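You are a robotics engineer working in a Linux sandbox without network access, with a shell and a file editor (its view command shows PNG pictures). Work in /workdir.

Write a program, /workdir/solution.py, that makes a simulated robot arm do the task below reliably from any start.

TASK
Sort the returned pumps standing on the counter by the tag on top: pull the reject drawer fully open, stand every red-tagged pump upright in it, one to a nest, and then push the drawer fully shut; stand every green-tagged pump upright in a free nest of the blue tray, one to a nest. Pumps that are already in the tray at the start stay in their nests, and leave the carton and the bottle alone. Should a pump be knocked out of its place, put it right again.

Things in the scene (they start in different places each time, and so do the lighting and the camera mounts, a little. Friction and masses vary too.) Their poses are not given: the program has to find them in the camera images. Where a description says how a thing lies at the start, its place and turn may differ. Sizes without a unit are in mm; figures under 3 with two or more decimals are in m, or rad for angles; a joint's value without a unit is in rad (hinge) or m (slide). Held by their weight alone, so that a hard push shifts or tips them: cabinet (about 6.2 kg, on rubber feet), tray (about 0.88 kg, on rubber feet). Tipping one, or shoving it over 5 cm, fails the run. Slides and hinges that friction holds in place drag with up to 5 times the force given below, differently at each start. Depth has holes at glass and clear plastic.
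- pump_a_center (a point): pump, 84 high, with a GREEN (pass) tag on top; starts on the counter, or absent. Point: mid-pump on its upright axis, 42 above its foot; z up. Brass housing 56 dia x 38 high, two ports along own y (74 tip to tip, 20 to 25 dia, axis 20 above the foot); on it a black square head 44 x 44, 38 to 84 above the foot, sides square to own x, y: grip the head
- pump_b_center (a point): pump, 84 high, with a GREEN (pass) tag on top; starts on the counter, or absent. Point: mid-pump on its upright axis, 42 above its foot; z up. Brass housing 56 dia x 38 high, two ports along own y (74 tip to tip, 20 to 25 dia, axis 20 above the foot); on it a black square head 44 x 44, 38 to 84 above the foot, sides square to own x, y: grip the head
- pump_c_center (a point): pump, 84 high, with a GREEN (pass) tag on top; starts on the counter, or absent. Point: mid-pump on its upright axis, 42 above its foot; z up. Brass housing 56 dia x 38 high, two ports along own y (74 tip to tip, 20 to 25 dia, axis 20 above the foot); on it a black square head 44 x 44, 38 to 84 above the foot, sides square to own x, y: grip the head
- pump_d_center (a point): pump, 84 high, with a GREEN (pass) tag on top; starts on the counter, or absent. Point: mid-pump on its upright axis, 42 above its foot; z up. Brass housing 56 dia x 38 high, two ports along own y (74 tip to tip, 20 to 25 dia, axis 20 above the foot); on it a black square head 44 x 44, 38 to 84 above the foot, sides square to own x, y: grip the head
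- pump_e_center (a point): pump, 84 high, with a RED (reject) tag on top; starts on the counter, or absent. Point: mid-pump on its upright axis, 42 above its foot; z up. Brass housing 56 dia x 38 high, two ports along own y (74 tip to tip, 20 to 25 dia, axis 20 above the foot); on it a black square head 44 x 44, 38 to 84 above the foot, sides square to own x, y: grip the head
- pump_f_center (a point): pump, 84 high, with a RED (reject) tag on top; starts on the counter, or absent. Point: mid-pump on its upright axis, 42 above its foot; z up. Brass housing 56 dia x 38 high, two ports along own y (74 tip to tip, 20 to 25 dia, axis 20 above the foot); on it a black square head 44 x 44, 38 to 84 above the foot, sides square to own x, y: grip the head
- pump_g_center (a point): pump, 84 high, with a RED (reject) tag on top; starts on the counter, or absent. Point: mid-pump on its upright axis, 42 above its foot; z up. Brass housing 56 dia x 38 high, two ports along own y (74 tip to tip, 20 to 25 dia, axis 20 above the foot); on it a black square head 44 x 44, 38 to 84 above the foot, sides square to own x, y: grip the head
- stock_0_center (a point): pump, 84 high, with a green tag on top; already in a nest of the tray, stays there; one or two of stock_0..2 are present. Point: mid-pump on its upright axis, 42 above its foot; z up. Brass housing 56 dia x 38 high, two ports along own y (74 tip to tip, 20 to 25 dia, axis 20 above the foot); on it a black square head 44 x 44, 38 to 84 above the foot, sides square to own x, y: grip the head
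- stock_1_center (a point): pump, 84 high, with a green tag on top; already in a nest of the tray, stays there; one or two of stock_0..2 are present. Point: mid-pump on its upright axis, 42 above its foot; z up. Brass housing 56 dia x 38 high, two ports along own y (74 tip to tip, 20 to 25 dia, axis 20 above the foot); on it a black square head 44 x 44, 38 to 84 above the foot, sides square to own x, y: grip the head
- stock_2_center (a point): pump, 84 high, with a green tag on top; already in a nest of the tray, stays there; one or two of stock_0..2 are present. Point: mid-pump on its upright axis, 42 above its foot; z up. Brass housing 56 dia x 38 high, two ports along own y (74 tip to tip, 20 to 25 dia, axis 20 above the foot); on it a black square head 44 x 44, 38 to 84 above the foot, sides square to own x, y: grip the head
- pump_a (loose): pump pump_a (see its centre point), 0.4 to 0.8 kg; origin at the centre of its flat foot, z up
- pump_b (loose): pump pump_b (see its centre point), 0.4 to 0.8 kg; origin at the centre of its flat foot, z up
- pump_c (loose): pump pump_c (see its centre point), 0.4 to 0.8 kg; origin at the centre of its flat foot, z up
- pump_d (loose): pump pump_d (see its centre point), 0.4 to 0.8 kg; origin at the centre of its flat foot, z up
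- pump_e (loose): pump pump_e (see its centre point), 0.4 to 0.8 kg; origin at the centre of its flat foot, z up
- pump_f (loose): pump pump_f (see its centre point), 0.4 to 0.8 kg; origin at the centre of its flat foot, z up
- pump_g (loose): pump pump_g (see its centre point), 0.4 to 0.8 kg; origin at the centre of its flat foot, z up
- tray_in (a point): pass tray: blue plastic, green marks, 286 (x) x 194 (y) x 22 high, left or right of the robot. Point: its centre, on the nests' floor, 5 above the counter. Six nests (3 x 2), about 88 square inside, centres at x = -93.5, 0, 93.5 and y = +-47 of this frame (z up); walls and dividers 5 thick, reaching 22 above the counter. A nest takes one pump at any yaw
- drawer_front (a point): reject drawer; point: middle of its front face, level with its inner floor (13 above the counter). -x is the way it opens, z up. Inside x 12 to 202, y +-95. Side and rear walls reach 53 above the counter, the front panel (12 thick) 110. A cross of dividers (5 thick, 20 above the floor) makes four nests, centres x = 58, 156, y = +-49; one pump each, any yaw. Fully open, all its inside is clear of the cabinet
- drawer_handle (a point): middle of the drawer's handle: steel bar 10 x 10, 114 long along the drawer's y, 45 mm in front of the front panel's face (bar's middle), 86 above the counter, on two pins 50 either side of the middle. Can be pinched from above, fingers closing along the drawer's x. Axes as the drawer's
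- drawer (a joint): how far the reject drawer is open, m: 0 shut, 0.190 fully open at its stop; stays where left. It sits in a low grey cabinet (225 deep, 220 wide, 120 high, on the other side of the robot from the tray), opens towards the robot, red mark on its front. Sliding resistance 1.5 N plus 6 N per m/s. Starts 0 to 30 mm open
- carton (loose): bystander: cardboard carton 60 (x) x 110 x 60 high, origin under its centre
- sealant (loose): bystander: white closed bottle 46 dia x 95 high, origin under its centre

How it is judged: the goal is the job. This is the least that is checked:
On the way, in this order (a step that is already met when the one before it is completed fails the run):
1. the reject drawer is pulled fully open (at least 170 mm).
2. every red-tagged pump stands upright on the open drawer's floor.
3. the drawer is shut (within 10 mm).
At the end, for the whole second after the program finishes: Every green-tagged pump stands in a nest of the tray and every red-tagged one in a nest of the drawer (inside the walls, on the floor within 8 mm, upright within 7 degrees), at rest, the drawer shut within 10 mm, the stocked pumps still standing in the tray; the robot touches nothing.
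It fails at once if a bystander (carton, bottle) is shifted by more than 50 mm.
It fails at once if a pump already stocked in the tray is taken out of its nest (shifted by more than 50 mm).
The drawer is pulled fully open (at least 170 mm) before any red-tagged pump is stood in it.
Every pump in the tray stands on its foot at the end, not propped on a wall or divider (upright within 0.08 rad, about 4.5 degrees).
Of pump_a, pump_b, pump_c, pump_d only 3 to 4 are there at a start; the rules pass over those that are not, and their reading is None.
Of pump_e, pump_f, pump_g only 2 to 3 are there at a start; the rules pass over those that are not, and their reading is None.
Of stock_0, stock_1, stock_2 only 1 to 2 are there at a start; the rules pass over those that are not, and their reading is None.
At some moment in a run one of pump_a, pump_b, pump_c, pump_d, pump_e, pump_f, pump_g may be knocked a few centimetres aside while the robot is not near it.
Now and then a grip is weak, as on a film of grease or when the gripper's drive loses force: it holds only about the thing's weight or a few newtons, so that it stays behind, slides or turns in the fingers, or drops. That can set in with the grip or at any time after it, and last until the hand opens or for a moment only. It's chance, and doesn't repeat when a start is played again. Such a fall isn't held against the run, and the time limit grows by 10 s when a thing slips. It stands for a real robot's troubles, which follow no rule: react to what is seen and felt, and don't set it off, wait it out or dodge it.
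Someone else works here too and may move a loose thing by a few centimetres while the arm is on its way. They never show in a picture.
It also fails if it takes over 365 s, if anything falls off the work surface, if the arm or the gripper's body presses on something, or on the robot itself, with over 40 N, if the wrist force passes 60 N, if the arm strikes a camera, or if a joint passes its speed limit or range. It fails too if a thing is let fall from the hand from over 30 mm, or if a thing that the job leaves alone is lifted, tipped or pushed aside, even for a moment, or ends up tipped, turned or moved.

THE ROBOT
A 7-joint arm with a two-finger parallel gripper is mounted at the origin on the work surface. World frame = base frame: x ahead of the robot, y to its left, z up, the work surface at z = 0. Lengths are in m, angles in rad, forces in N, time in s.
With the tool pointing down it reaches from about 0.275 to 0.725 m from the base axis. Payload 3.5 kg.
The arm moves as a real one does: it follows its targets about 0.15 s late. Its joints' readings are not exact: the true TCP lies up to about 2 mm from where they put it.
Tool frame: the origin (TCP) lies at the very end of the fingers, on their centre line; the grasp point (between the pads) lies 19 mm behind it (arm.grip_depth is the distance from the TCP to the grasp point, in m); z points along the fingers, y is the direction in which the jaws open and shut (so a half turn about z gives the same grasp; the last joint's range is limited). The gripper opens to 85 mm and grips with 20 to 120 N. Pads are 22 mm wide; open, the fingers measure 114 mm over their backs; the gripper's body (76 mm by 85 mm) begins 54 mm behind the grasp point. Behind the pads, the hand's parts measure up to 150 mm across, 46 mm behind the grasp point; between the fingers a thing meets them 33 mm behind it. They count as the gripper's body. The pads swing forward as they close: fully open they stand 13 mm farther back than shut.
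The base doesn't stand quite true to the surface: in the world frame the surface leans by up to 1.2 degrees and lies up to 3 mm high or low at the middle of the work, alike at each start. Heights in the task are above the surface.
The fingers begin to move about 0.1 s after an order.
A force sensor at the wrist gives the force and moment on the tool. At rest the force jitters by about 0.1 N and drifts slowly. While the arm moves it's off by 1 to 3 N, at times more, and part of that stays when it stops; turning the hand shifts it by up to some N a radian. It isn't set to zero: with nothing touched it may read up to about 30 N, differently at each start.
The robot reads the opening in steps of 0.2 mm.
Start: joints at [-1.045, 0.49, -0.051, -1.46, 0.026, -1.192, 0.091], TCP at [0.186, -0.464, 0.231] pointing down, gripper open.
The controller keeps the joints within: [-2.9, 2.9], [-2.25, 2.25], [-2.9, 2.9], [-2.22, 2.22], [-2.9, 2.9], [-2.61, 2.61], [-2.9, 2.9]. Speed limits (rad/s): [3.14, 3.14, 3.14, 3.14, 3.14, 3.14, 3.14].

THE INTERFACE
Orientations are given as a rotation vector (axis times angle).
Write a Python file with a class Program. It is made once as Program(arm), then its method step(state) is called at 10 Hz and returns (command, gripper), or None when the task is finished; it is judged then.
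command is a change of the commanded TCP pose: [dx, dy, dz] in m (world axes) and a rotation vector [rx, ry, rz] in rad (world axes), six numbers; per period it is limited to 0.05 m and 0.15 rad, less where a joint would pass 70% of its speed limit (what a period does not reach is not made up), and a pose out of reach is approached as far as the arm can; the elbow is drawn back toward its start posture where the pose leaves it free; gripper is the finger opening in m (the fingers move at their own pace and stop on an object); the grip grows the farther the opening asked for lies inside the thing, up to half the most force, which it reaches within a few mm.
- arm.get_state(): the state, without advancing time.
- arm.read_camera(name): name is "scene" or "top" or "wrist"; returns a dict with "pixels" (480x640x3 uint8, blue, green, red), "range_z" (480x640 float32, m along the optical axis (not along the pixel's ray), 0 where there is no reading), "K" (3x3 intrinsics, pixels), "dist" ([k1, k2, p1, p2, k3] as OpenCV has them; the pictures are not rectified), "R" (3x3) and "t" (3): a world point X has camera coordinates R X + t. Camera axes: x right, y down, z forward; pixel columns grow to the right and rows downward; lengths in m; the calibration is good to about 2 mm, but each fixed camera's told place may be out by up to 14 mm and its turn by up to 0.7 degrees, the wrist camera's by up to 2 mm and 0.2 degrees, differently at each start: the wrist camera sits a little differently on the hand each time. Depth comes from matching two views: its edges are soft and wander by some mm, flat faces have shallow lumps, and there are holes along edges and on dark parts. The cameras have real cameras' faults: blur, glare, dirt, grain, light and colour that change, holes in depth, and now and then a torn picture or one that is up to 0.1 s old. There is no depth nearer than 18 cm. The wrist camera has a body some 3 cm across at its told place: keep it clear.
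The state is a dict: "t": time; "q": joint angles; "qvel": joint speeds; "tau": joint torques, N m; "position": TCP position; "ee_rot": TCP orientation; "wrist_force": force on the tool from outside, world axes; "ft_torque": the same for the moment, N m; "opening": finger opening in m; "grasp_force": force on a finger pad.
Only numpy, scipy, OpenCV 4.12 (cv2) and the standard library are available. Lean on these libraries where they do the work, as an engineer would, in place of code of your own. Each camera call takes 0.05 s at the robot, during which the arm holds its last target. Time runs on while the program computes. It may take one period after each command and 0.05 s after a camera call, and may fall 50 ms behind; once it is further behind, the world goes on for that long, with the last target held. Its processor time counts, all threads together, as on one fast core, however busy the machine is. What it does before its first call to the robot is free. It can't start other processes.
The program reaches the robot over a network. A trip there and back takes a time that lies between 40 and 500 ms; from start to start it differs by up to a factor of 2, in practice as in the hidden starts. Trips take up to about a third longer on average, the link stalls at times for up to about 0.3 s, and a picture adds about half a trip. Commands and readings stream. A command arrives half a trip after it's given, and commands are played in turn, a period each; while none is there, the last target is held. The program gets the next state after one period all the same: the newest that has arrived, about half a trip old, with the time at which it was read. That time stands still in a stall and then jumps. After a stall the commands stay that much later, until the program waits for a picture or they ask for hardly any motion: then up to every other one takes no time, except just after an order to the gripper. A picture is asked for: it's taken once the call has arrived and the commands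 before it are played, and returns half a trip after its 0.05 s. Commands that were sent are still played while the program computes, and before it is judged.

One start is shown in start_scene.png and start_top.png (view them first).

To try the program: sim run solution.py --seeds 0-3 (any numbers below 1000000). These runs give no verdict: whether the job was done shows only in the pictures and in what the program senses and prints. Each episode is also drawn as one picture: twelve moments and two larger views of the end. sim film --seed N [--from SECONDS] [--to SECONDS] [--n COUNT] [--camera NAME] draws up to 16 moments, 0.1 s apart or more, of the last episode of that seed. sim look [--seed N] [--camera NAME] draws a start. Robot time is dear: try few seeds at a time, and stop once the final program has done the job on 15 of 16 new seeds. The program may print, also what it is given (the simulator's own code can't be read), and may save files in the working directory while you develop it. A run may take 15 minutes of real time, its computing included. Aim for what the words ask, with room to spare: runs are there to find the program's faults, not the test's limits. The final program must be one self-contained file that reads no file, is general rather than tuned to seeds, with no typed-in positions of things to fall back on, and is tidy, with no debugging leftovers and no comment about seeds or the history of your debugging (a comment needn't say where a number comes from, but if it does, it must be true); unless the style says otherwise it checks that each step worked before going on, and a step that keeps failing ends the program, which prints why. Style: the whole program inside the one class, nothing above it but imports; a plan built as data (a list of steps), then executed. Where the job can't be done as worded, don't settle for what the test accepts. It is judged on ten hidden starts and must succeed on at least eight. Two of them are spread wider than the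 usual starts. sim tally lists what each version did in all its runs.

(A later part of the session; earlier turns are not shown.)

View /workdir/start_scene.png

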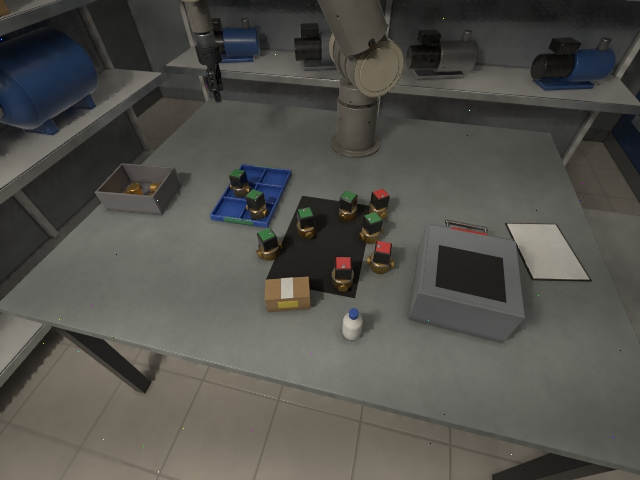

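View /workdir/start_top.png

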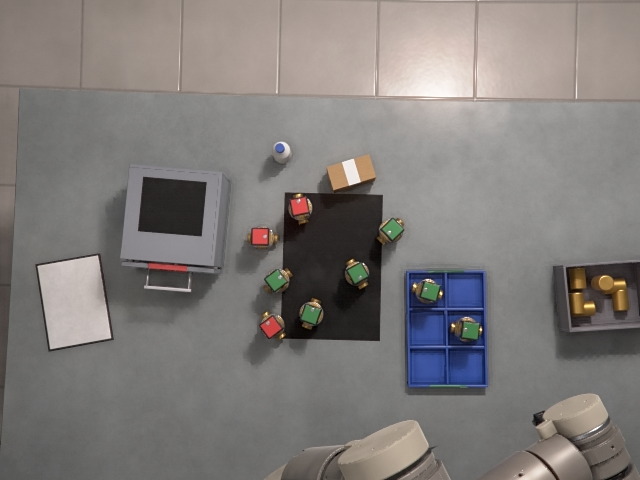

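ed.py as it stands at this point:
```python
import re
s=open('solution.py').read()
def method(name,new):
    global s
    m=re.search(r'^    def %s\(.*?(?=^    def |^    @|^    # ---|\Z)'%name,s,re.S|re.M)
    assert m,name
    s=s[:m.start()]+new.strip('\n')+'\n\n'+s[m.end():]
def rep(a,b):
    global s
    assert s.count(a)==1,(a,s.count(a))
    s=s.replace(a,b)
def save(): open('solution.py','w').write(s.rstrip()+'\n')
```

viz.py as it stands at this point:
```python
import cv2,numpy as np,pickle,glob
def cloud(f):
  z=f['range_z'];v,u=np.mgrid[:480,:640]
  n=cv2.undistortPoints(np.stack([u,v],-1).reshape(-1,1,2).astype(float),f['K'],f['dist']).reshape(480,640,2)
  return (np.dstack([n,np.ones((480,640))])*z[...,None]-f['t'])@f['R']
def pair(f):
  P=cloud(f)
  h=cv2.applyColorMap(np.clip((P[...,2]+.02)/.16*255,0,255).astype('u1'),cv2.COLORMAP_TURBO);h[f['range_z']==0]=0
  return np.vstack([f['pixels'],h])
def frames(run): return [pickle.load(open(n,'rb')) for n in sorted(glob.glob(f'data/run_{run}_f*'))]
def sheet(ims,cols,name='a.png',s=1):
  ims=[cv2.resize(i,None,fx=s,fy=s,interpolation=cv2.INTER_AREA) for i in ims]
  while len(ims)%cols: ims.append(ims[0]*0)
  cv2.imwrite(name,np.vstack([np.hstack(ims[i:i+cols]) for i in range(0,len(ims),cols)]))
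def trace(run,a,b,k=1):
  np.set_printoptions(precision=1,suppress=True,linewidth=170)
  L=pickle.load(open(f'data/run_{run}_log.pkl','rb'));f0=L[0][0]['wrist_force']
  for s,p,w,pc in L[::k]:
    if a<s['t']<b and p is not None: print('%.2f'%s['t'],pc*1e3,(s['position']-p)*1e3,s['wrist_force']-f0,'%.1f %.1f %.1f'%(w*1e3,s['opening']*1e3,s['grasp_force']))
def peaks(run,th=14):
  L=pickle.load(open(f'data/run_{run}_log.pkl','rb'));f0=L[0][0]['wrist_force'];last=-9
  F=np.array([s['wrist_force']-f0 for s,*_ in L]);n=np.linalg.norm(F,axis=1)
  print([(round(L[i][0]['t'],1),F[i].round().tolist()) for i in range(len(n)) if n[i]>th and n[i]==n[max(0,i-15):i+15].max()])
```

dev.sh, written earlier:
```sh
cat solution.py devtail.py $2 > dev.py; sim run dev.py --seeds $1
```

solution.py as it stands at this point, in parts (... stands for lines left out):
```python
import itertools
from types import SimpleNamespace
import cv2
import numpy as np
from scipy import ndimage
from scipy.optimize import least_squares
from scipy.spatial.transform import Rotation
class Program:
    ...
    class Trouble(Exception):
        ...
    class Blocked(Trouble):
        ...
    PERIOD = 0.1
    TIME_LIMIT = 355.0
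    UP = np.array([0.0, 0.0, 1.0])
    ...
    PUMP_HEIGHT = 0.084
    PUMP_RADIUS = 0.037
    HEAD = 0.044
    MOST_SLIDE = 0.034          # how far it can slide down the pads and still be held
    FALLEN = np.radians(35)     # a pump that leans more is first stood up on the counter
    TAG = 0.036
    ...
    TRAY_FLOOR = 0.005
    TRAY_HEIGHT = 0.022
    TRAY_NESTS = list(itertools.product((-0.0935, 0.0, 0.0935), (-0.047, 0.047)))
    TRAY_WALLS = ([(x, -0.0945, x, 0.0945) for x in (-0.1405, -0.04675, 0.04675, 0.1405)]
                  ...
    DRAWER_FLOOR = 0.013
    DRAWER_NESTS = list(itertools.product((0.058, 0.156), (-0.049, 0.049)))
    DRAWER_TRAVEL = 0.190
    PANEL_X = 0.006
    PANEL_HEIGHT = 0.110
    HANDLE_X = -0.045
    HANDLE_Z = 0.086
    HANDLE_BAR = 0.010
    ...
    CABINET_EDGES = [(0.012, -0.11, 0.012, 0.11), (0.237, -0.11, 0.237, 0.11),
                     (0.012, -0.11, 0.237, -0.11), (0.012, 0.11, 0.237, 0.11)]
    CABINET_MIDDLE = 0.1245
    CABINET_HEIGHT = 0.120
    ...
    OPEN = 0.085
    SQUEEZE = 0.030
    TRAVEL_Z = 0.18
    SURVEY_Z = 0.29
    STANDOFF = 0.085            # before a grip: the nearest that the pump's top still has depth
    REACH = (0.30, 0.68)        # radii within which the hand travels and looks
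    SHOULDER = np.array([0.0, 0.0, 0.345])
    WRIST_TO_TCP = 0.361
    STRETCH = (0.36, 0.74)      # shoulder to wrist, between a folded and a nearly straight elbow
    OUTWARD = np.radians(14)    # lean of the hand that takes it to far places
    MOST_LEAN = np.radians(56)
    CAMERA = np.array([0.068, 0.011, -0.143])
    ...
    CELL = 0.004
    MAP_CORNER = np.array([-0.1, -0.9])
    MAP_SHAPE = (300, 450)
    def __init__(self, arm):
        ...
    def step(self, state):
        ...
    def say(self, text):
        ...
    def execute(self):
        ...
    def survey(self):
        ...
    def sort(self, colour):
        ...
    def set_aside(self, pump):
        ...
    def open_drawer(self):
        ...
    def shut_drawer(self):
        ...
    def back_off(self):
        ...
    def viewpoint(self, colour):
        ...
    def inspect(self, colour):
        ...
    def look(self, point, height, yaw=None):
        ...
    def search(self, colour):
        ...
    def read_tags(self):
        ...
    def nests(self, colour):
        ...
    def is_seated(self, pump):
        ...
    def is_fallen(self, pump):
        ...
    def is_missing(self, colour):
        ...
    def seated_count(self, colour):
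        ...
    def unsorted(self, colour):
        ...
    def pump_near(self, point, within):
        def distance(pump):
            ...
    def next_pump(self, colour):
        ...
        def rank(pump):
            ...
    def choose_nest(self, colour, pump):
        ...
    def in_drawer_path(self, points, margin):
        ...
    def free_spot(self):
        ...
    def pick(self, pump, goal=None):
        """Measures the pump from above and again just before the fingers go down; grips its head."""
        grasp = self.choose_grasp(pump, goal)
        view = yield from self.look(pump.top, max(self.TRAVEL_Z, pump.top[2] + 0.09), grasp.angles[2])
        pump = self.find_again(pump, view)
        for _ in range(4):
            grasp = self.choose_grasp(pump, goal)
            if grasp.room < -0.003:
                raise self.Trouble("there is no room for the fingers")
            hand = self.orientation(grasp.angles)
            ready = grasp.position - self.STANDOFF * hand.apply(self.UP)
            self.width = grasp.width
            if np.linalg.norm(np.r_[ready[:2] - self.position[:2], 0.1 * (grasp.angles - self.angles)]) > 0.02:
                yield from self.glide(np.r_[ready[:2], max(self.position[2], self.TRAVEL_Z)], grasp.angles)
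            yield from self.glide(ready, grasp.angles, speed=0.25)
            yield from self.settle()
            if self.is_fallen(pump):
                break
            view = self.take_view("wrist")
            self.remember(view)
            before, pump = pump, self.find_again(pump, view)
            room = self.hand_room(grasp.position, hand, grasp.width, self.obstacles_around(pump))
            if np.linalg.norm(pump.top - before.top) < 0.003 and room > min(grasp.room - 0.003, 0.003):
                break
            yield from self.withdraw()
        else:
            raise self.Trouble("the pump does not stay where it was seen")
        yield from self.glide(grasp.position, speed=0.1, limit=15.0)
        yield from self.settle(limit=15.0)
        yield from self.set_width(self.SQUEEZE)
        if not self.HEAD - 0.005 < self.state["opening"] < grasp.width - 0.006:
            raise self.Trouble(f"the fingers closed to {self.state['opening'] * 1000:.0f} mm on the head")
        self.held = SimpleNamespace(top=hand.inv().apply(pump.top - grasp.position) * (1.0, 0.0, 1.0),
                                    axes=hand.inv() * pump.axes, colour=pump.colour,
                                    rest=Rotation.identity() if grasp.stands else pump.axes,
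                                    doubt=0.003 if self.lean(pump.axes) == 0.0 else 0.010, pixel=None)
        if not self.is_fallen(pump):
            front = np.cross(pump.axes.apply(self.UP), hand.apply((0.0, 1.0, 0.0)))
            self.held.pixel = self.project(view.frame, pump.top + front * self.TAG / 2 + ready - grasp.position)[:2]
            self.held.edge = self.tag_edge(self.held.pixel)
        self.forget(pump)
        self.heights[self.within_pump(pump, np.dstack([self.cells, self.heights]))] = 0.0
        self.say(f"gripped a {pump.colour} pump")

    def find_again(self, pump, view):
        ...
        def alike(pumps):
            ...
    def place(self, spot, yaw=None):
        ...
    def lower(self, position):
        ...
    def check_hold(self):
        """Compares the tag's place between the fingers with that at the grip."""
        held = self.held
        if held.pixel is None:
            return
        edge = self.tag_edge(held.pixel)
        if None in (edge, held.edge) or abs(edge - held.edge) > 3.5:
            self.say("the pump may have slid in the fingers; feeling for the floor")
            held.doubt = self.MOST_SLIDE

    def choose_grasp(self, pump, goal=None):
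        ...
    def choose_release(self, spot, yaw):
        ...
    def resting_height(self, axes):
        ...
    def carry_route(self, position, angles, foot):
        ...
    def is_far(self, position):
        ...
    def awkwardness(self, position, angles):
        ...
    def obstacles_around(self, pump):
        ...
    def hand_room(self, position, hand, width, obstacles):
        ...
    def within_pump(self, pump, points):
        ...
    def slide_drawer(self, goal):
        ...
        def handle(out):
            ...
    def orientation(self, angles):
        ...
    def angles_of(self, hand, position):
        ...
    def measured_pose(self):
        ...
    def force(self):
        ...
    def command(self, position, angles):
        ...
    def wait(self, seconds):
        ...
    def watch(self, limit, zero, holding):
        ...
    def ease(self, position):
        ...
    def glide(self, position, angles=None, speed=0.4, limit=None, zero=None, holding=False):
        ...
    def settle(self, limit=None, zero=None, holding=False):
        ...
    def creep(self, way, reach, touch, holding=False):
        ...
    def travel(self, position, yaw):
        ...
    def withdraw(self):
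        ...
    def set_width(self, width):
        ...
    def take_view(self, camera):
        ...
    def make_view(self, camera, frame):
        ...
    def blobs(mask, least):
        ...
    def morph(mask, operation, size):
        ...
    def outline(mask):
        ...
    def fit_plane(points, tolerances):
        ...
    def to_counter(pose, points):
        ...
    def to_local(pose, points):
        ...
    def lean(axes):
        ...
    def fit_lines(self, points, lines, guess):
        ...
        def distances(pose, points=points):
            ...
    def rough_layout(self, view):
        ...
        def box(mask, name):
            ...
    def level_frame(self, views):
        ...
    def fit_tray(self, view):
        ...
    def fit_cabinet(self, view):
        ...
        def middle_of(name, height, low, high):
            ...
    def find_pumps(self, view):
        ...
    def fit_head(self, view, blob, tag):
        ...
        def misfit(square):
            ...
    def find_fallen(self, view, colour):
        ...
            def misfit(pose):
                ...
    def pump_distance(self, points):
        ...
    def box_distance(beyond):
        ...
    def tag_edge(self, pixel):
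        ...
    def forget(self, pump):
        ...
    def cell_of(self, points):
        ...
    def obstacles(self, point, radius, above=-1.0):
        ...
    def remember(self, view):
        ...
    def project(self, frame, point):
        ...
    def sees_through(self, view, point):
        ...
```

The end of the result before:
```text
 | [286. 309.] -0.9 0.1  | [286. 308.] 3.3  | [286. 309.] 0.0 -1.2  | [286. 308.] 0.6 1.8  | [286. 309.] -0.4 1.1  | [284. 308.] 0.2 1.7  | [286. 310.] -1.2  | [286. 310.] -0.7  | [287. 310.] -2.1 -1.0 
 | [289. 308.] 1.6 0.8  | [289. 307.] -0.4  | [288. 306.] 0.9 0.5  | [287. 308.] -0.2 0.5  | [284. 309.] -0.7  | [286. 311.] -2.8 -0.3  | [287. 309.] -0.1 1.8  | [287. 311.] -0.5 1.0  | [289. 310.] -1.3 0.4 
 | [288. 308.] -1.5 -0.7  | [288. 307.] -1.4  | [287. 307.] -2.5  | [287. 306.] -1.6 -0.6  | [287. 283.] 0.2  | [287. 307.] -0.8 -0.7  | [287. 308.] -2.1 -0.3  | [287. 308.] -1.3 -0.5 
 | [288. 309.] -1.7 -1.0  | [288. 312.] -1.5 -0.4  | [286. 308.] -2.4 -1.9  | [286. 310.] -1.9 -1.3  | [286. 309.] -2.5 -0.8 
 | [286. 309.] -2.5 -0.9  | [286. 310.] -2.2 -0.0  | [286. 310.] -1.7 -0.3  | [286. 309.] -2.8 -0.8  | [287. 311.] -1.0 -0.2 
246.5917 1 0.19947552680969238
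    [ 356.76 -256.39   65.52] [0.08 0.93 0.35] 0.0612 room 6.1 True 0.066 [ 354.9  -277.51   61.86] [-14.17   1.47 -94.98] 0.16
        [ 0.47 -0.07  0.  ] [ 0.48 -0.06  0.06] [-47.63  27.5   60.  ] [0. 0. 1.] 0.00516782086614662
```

```bash
cd /workdir; python3 - <<'E'
from ed import *
rep("abs(edge - held.edge) > 3.5:","not -2.0 < edge - held.edge < 4.0:")
rep('''        """Compares the tag's place between the fingers with that at the grip."""''','''        """Compares the tag's place with that at the grip; a slide moves it up 1.5 pixels a millimetre."""''')
rep("doubt=0.003 if","doubt=0.004 if")
save()
E
sh dev.sh 7-10 > out.txt; grep -v -e 'edge' -e gripped -e '] cab' -e 'done:' out.txt | awk '/\] tray/{l=$0;next} /all pumps|giving/{print l} {print}'; grep edge out.txt | tr -d ' \n'
```

```text
seed 7: ran (219.92 s, 1.17 s of it while the program computed)
  peaks (forces smoothed over 0.04 s; joint_speed as a share of its limit): {'wrist_N': 26.92, 'joint_speed': 0.37}; upsets: ['pump_c knocked at 33.3 s']
  printed:
    data/run_128141
    [ 12.2 s] pumps: {'green': 5, 'red': 2}, of which 1 in the tray
    [ 25.8 s] the pump may have slid in the fingers; feeling for the floor
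    [ 47.4 s] trouble (stand the green pumps in the tray): the pump slipped out of the fingers
    [ 58.2 s] trouble (stand the green pumps in the tray): the pump slipped out of the fingers
    [ 74.3 s] the pump may have slid in the fingers; feeling for the floor
    [ 99.2 s] the pump may have slid in the fingers; feeling for the floor
    [125.5 s] the pump may have slid in the fingers; feeling for the floor
    [197.4 s] red (0.2 2.0 0.1|0.0) (1.3 -0.9 -0.2|0.0)
    [218.1 s] tray [520.3 257.2   2.1] (1.3 1.3 1.2|0.0) (1.0 0.4 0.8|0.0) (2.6 1.5 1.0|0.0) (1.6 -0.1 0.6|0.0)
    [218.1 s] all pumps are sorted and the drawer is shut
seed 8: stopped at 140.40 s: joint 7 passed its speed limit (140.4 s, 0.72 s of it while the program computed)
  peaks (forces smoothed over 0.04 s; joint_speed as a share of its limit): {'wrist_N': 35.73, 'joint_speed': 1.52}; upsets: ['pump_f knocked at 17.2 s', 'cabinet was moved 16 mm at 135.1 s']
  printed:
    data/run_17790
    [ 14.9 s] pumps: {'green': 5, 'red': 2}, of which 2 in the tray
    [125.2 s] red (0.1 1.0 1.4|0.0) (0.2 -0.3 1.1|0.0)
    [139.3 s] trouble (shut the drawer): the hand met 21 N
seed 9: ran (3.03 s)
  peaks (forces smoothed over 0.04 s; joint_speed as a share of its limit): {'wrist_N': 0.07, 'joint_speed': 0.0}
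  printed:
    data/run_227227
    [  0.4 s] trouble (survey the counter): the tray is not seen
    [  0.8 s] trouble (survey the counter): the tray is not seen
    [  1.2 s] trouble (survey the counter): the tray is not seen
    [ 69.9 s] tray [ 467.1 -353.5   -1. ] (0.2 -1.0 0.6|0.0) (0.8 0.0 0.9|0.0) (0.1 -0.1 0.8|0.0)
    [  1.6 s] giving up, cannot survey the counter: the tray is not seen
seed 10: ran (211.95 s, 1.27 s of it while the program computed)
  peaks (forces smoothed over 0.04 s; joint_speed as a share of its limit): {'wrist_N': 20.17, 'joint_speed': 0.41}; upsets: ['pump_d knocked at 17.9 s']
  printed:
    data/run_166024
    [ 12.4 s] pumps: {'green': 5, 'red': 3}, of which 1 in the tray
    [ 22.4 s] trouble (stand the green pumps in the tray): the pump slipped out of the fingers
    [161.2 s] trouble (stand the red pumps in the drawer): the pump slipped out of the fingers
    [184.9 s] red (-0.1 2.7 0.7|0.0) (1.5 2.4 0.6|0.0) (1.1 1.1 0.4|0.0)
    [210.3 s] tray [ 473.3 -337.8    2.3] (0.6 0.6 1.0|0.0) (0.7 1.4 0.8|0.0) (1.5 0.3 1.0|0.0) (1.4 0.3 0.9|0.0)
    [210.3 s] all pumps are sorted and the drawer is shut
seed 7 drawn, picture: /workdir/pics/film_16_7.png
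seed 8 drawn, picture: /workdir/pics/film_16_8.png
seed 9 drawn, picture: /workdir/pics/film_16_9.png
seed 10 drawn, picture: /workdir/pics/film_16_10.png
4 run
edge['-1.4','-4.8']edge['-3.3','-3.6','-2.5','-8.7']edge['-2.2','-7.6']edge['-0.6','-10.2']edge['1.9','2.6']edge['-1.1','-0.0']edge['-0.2','1.0']edge['0.3','1.0']edge['0.2','0.7']edge['-1.0','0.5']edge['-0.1','1.1']edge['0.6','0.3','0.9']edge['0.9','1.1']edge['0.2','1.5']edge['0.4','1.2']edge['1.6','2.4']edge['0.3','1.0']edge['-0.6','-1.5','0.3']
```

```bash
cd /workdir; sed -n '/seed 8:/,/seed 9:/p' out.txt | tail -12;  sed -n '/seed 7:/,/seed 8:/p' out.txt | head -32; ls data/run_17790*log*; python3 -c "
from viz import *
F=frames(227227)[:1]+frames(17790)[-2:]+[d for d in frames(128141) if d['held']][:7]
print([d['t'] for d in F])
sheet([pair(d['f']) for d in F],5,s=.6)
f=F[0]['f'];print(f['pixels'][::40,::40].reshape(-1,3)[::12])
trace(128141,21,26,2);trace(128141,46,47.6);trace(128141,56.5,58.4)
"; sim film --seed 8 --from 133 --to 140.4 --n 12
```

View /workdir/a.png

```text
    [ 89.6 s] done: open the drawer
    [ 90.3 s] cab [609.8 345.6   2. ] out 188.7
    [ 96.9 s] gripped a red pump
          edge ['-1.0', '0.5']
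    [107.6 s] cab [609.9 345.5   2. ] out 188.8
    [114.7 s] gripped a red pump
          edge ['-0.1', '1.1']
    [125.2 s] cab [610.  345.8   1.9] out 188.2
    [125.2 s] done: stand the red pumps in the drawer
    [125.2 s] red (0.1 1.0 1.4|0.0) (0.2 -0.3 1.1|0.0)
    [139.3 s] trouble (shut the drawer): the hand met 21 N
seed 9: ran (3.03 s)
seed 7: ran (219.92 s, 1.17 s of it while the program computed)
  peaks (forces smoothed over 0.04 s; joint_speed as a share of its limit): {'wrist_N': 26.92, 'joint_speed': 0.37}; upsets: ['pump_c knocked at 33.3 s']
  printed:
    data/run_128141
    [  9.6 s] tray [521.2 256.7   2.5] (0.9 -0.2 1.0|0.0)
    [  9.6 s] cab [ 533.2 -380.8   -1.9] out 2.2
    [ 12.2 s] pumps: {'green': 5, 'red': 2}, of which 1 in the tray
    [ 12.2 s] done: survey the counter
    [ 14.3 s] tray [521.  256.8   2.5] 
    [ 21.8 s] gripped a green pump
    [ 25.8 s] the pump may have slid in the fingers; feeling for the floor
          edge ['-1.4', '-4.8']
    [ 39.0 s] tray [521.1 257.2   2.3] (0.3 0.0 0.9|0.0)
    [ 46.4 s] gripped a green pump
    [ 47.4 s] trouble (stand the green pumps in the tray): the pump slipped out of the fingers
    [ 50.1 s] tray [521.  257.1   2.3] (0.5 0.4 0.9|0.0)
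    [ 57.2 s] gripped a green pump
    [ 58.2 s] trouble (stand the green pumps in the tray): the pump slipped out of the fingers
    [ 61.4 s] tray [521.1 257.    2.4] (0.7 0.2 1.0|0.0)
    [ 70.5 s] gripped a green pump
    [ 74.3 s] the pump may have slid in the fingers; feeling for the floor
          edge ['-3.3', '-3.6', '-2.5', '-8.7']
    [ 88.0 s] tray [520.9 257.1   2.3] (0.6 0.3 0.9|0.0) (1.1 0.3 0.8|0.0)
    [ 95.5 s] gripped a green pump
    [ 99.2 s] the pump may have slid in the fingers; feeling for the floor
          edge ['-2.2', '-7.6']
    [112.4 s] tray [520.8 257.2   2.2] (0.7 1.5 1.2|0.0) (0.7 0.3 0.9|0.0) (1.0 -0.2 0.8|0.0)
    [120.6 s] gripped a green pump
    [125.5 s] the pump may have slid in the fingers; feeling for the floor
          edge ['-0.6', '-10.2']
    [140.1 s] tray [520.6 257.3   2.2] (1.1 1.6 1.2|0.0) (1.0 0.1 0.9|0.0) (2.2 1.5 1.1|0.0) (0.9 0.1 0.8|0.0)
    [140.1 s] done: stand the green pumps in the tray
[0.425, 118.35, 125.25, 21.8083, 25.825, 46.3833, 57.2167, 70.45, 74.2583, 95.55]
[[226 236 238]
 [238 246 245]
 [234 241 244]
 [226 232 238]
 [222 233 230]
 [236 242 246]
 [245 245 249]
 [249 251 251]
 [241 246 248]
 [ 86  83  85]
 [113 128 126]
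 [252 243 235]
 [245 251 252]
 [239 241 243]
 [246 250 250]
 [252 253 253]]
21.07 [701.6  74.5  47.3] [-0.1  0.5  0.3] [-1.3  0.5  0.1] 30.0 68.0 0.0
21.27 [701.6  74.5  47.3] [-0.2  0.6  0.1] [-1.3  0.4  0.1] 30.0 68.0 0.0
21.50 [701.6  74.5  47.3] [0.  0.5 0.2] [ 1.3  2.  -5.3] 30.0 43.3 64.2
21.71 [701.6  74.5  47.3] [-0.2  0.6 -0. ] [-0.7  0.8  2.9] 30.0 43.3 65.2
22.32 [701.6  74.5  61.1] [ -0.3   0.5 -13.8] [-0.1  1.6  5.9] 30.0 43.3 65.3
22.39 [701.6  74.5  92.8] [ -0.5   0.3 -45.5] [-0.2  1.7  6. ] 30.0 43.3 65.3
22.73 [701.6  74.5 128.1] [ -3.   -0.6 -71.5] [ 0.  -0.1 -7.1] 30.0 43.3 64.0
22.92 [701.6  74.5 152.6] [ -1.5   1.5 -67.6] [-1.   1.5 -6. ] 30.0 43.3 64.0
23.12 [699.5  76.9 156.4] [  1.5  -0.3 -34.3] [-1.7  0.6 -6.3] 30.0 43.3 64.0
23.32 [684.9  93.9 156.4] [ 16.8 -17.2  -7. ] [-1.4  0.5 -7. ] 30.0 43.3 64.0
23.52 [660.3 122.5 156.4] [ 40.  -45.9  -0.4] [-0.7  0.  -6.6] 30.0 43.3 64.0
23.73 [630.8 156.8 156.4] [ 56.7 -66.6  -0.6] [-1.   0.2 -6.2] 30.0 43.3 64.1
23.89 [601.3 191.1 156.4] [ 68.1 -79.1   0.2] [-0.4  0.  -6.4] 30.0 43.3 64.1
24.12 [576.8 219.7 156.4] [ 59.6 -68.7   0.8] [-1.  -0.7 -6.9] 30.0 43.3 64.0
24.32 [562.1 236.7 156.4] [ 45.8 -52.3   1.1] [-1.3  0.2 -4.8] 30.0 43.3 64.0
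24.52 [557.8 242.7 156.4] [ 24.2 -28.    1.3] [-1.4  0.  -6.8] 30.0 43.3 64.0
24.73 [543.7 264.5 156.4] [ 20.8 -29.8   0.7] [-2.1  0.5 -6.7] 30.0 43.3 64.0
24.91 [526.7 290.9 156.4] [ 32.7 -50.5   0.2] [-0.4 -0.6 -6.3] 30.0 43.3 64.0
25.11 [518.5 303.7 156.4] [ 29.2 -45.3  -0.1] [-1.1 -0.3 -7.3] 30.0 43.3 64.0
25.32 [518.5 303.7 156.4] [ 10.5 -15.6  -0. ] [-1.3  1.5 -6.8] 30.0 43.3 64.0
25.52 [518.5 303.7 156.4] [ 0.6 -0.5 -0.2] [-1.6  1.6 -5.9] 30.0 43.3 64.0
25.72 [518.5 303.7 156.4] [ 0.3 -0.5  0. ] [-1.   0.1 -6.3] 30.0 43.3 64.0
46.04 [542.1  -5.9  46.9] [-0.4  0.6 -0.1] [-2.8  2.5 20.2] 30.0 43.8 14.4
46.16 [542.1  -5.9  46.9] [0.3 0.9 0.2] [0.3 0.9 1.2] 30.0 43.3 63.4
46.26 [542.1  -5.9  46.9] [0.3 0.9 0.1] [-0.3  0.5  4.8] 30.0 43.3 64.0
46.38 [542.1  -5.9  50.6] [ 0.3  0.9 -3.8] [0.1 0.8 2.8] 30.0 43.7 34.3
46.78 [542.1  -5.9  60.7] [ -0.1   0.6 -14. ] [0.6 1.7 3. ] 30.0 43.7 32.7
46.88 [542.1  -5.9  75.3] [ -0.2   0.5 -28.6] [0.6 1.8 3.1] 30.0 43.7 32.7
46.97 [542.1  -5.9  92.5] [ -0.7   0.3 -45.9] [1.  0.5 1.1] 30.0 43.7 32.5
47.08 [542.1  -5.9 110.7] [ -3.9  -0.1 -62.5] [-0.1  0.7 -4.1] 30.0 43.7 30.3
47.17 [542.1  -5.9 128. ] [ -4.4  -0.2 -72. ] [-2.1  0.1 -3. ] 30.0 43.7 23.1
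47.27 [542.1  -5.9 142.6] [ -2.4  -0.6 -71.6] [-0.2  0.3 -1.1] 30.0 43.3 27.0
47.38 [542.1  -5.9 142.6] [ -1.1  -0.4 -52.8] [-0.  -0.3  1.1] 47.1 33.1 0.0
47.48 [542.1  -5.9 142.6] [ -0.8  -0.3 -36.4] [-0.8 -0.  -0.7] 47.1 30.1 0.0
47.53 [542.1  -5.9 142.6] [ -0.7  -0.1 -26. ] [ 0.   0.5 -1. ] 47.1 30.1 0.0
56.51 [632.1 -56.8  47.1] [-0.2  0.2  0.1] [-0.9  0.3 -0.1] 30.0 68.0 0.0
56.62 [632.1 -56.8  47.1] [-0.3  0.1  0.1] [-1.   0.4 -0.1] 30.0 68.0 0.0
56.70 [632.1 -56.8  47.1] [-0.3  0.2  0. ] [-0.8  0.4 -0.1] 30.0 68.0 0.0
56.82 [632.1 -56.8  47.1] [-0.3  0.9 -0.2] [-0.8  0.2 -0.1] 30.0 56.1 0.0
56.92 [632.1 -56.8  47.1] [0.1 0.7 0.3] [ 1.2  1.1 -6. ] 30.0 43.3 63.9
56.95 [632.1 -56.8  47.1] [0.3 0.6 0.2] [ 1.  -0.3 -4.5] 30.0 43.3 63.9
57.10 [632.1 -56.8  47.1] [0.3 0.7 0.1] [-0.8  1.   6.4] 30.0 43.3 64.2
57.22 [632.1 -56.8  50.9] [ 0.3  0.7 -3.7] [-1.4  1.4  6.8] 30.0 43.3 64.3
57.60 [632.1 -56.8  60.9] [  0.2   0.6 -13.7] [-1.5  1.6  9.1] 30.0 43.3 64.6
57.70 [632.1 -56.8  75.5] [  0.1   0.5 -28.3] [-1.1  1.8  8.2] 30.0 43.3 64.8
57.77 [632.1 -56.8  92.7] [  0.    0.3 -45.6] [-1.2  1.5  8.4] 30.0 43.3 64.7
57.91 [632.1 -56.8 110.9] [ -3.    0.6 -63. ] [-0.7 -0.7 -8.7] 30.0 43.3 61.9
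58.01 [632.1 -56.8 128.2] [ -4.2   0.5 -72.1] [-1.   0.2 -8. ] 30.0 43.1 61.7
58.10 [632.1 -56.8 142.7] [ -2.3   0.  -73.4] [-0.6  1.2 -6.6] 30.0 42.3 61.5
58.21 [632.1 -56.8 142.7] [ -0.3  -0.3 -53.8] [-0.9  1.1 -0.6] 47.1 33.1 0.0
58.30 [632.1 -56.8 142.7] [  0.4  -0.2 -36.7] [-0.8  0.2 -0.1] 47.1 30.1 0.0
picture: /workdir/pics/part_0_8.png
ls: cannot access 'data/run_17790*log*': No such file or directory
```

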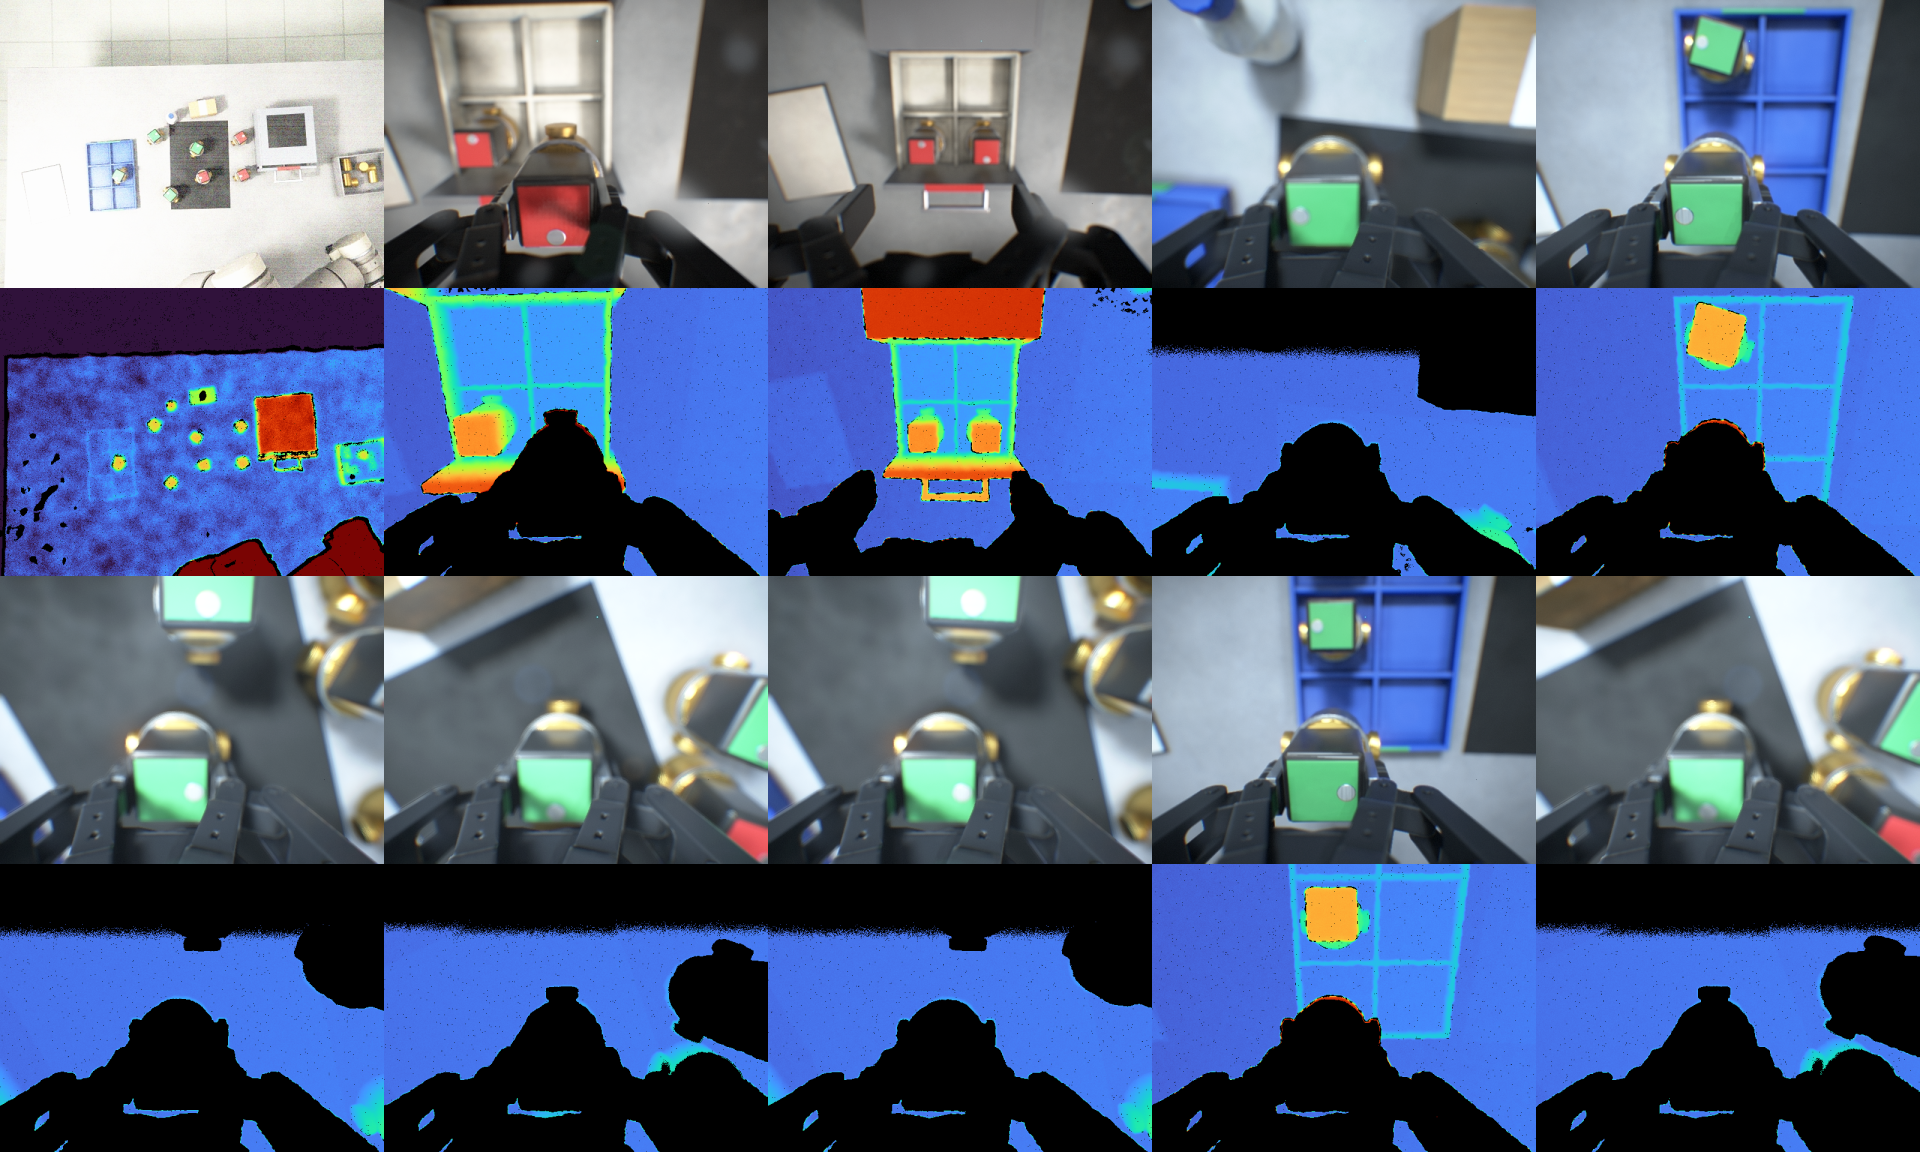

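View /workdir/pics/part_0_8.png

```bash
cd /workdir; python3 -c "
from viz import *
for t in (36,85,110,137):
  L=pickle.load(open('data/run_128141_log.pkl','rb'))
  i=max((i for i in range(len(L)) if L[i][0]['t']<t+1 and L[i][2]==.03 and L[i+1][2]>.05));print(L[i][0]['t'],L[i][3])
F=[d for d in frames(128141) if d['held']]
for d in F[:2]+F[4:10]: print(d['t'],d['f']['pixels'][292:320:2,250:320].max(2).mean(1).astype(int))
trace(166024,21,22.5);trace(166024,159.5,161.4)
"
```

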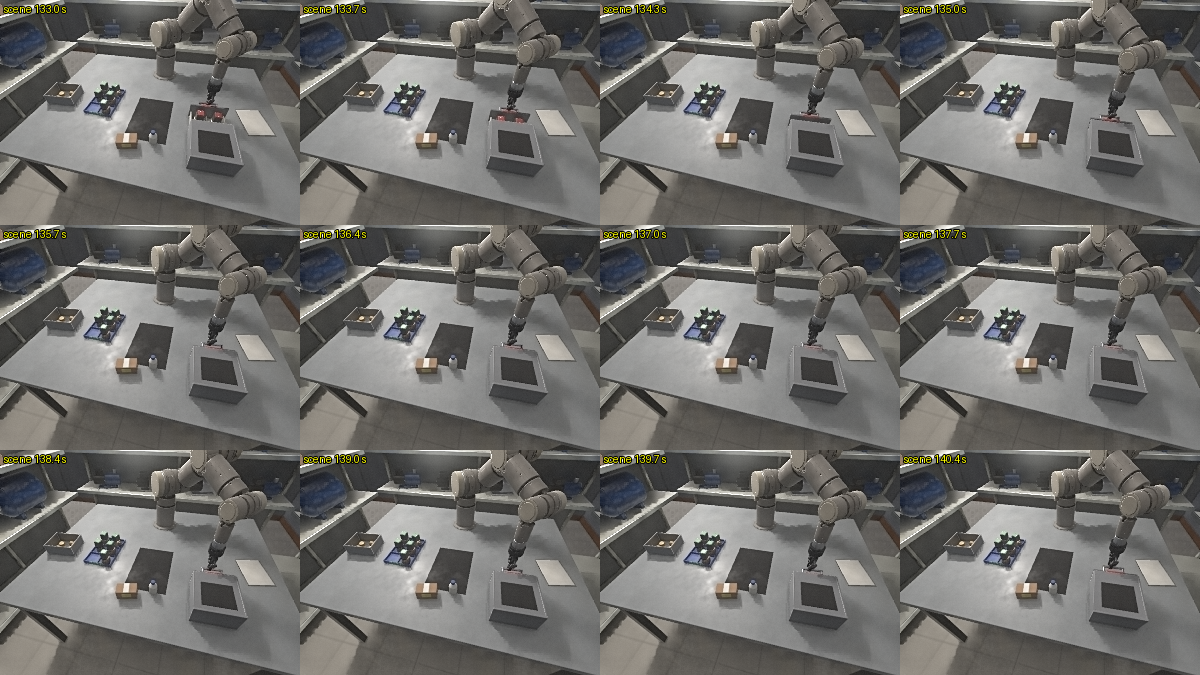

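```text
36.15 [0.51850452 0.30369545 0.05218006]
84.575 [0.42574953 0.30007346 0.05223636]
109.5167 [0.52256322 0.2100969  0.05271197]
136.4583 [0.42913732 0.20661226 0.05068219]
21.8083 [125 140 151 165 158 149 169 192 218 231 235 229 228 227]
25.825 [114 170 157 143 159 129 109 158 223 225 218 216 213 212]
70.45 [126 143 153 168 171 167 180 220 247 254 255 255 255 255]
74.2583 [ 88 152 178 138 161 151 114 125 195 222 212 209 207 206]
95.55 [123 135 144 161 165 167 190 226 248 254 255 255 255 255]
99.2417 [149 232 209 191 235 196 142 192 252 253 249 248 246 246]
120.5583 [ 75  75  75  80  85  91  99 131 170 198 216 221 220 219]
125.525 [123 212 236 194 208 193 147 161 237 250 241 239 238 237]
21.07 [ 550.8 -132.3   47. ] [-0.  -0.  -0.1] [ 0.1 -0.5  2.2] 30.0 46.1 1.7
21.18 [ 550.8 -132.3   47. ] [ 0.6 -0.2  0.2] [ 2.5 -0.2  6. ] 30.0 43.3 65.0
21.27 [ 550.8 -132.3   47. ] [ 0.4 -0.2  0.2] [ 0.  -1.   4.2] 30.0 43.3 65.0
21.38 [ 550.8 -132.3   47. ] [ 0.5 -0.1  0.1] [-0.7 -0.6  5.6] 30.0 43.3 64.9
21.48 [ 550.8 -132.3   50.8] [ 0.4 -0.2 -3.8] [ 1.3 -1.   3.1] 30.0 43.7 38.1
21.83 [ 550.8 -132.3   60.8] [  0.1  -0.1 -14. ] [ 1.5 -1.2  3. ] 30.0 43.7 37.5
21.93 [ 550.8 -132.3   75.4] [  0.1  -0.2 -28.6] [ 1.5 -1.3  3.2] 30.0 43.7 37.5
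22.03 [ 550.8 -132.3   92.6] [ -0.9  -0.1 -45.8] [ 1.6 -1.4 -1.1] 30.0 43.7 37.1
22.14 [ 550.8 -132.3  110.8] [ -4.1   0.7 -60.1] [ 0.3 -1.2 -3.6] 30.0 43.7 32.3
22.23 [ 550.8 -132.3  128. ] [ -3.4   0.3 -66.5] [-0.7 -0.1 -3. ] 30.0 43.7 22.1
22.31 [ 550.8 -132.3  142.6] [ -1.3  -0.7 -69.5] [ 0.1 -1.4 -1.6] 30.0 43.1 32.1
22.44 [ 550.8 -132.3  142.6] [ -0.6  -0.4 -48.1] [-0.2 -0.7 -0.5] 44.8 30.8 0.0
159.53 [652.5 -99.1  47.3] [-0.3 -0.2 -0.6] [-0.2 -0.4  0.4] 30.0 68.0 0.0
159.64 [652.5 -99.1  47.3] [-0.4 -0.1 -0.8] [-0.2 -0.7  0.1] 30.0 68.0 0.0
159.71 [652.5 -99.1  47.3] [-0.4 -0.1 -0.9] [-0.6 -0.6 -0. ] 30.0 66.5 0.0
159.84 [652.5 -99.1  47.3] [-0.5 -0.  -1.2] [-0.3 -0.7  0.1] 30.0 47.4 0.0
159.94 [652.5 -99.1  47.3] [-0.3  0.  -1. ] [-0.   1.8 18.1] 30.0 43.3 67.5
160.03 [652.5 -99.1  47.3] [-0.4  0.3 -0.9] [-0.3 -0.8 -2.9] 30.0 43.3 64.8
160.15 [652.5 -99.1  47.3] [-0.4  0.3 -0.9] [ 0.1 -0.4 -4.6] 30.0 43.3 64.4
160.25 [652.5 -99.1  51.5] [-0.4  0.2 -4.9] [-0.6 -0.3 -4.8] 30.0 43.3 64.1
160.57 [652.5 -99.1  62.9] [ -0.2  -0.1 -15.8] [-0.7 -0.4 -3.8] 30.0 43.5 48.0
160.70 [652.5 -99.1  79.7] [ -0.3  -0.2 -32.6] [-0.9 -0.3 -3.6] 30.0 43.5 48.0
160.80 [652.5 -99.1 100.1] [ -0.3  -0.3 -52.6] [-0.5 -1.2 -4.4] 30.0 43.5 47.5
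160.89 [652.5 -99.1 122.3] [ -1.6  -0.2 -71.3] [-0.3 -0.7 -4.3] 30.0 43.5 42.0
160.99 [652.5 -99.1 144.5] [ -2.1  -0.2 -82.8] [-1.   0.3 -3.5] 30.0 43.5 29.1
161.10 [652.5 -99.1 164.9] [ -0.9  -0.8 -84.3] [-1.  -1.5 -4. ] 30.0 41.8 45.7
161.20 [652.5 -99.1 164.9] [  0.1  -0.8 -63.5] [ 0.1  0.1 -0.1] 44.2 30.2 0.0
161.30 [652.5 -99.1 164.9] [  0.3  -0.7 -41.5] [-0.8 -1.3  0.5] 44.2 30.1 0.0
161.38 [652.5 -99.1 164.9] [  0.5  -0.7 -23. ] [-0.2 -0.1  1.6] 44.2 30.1 0.0
```

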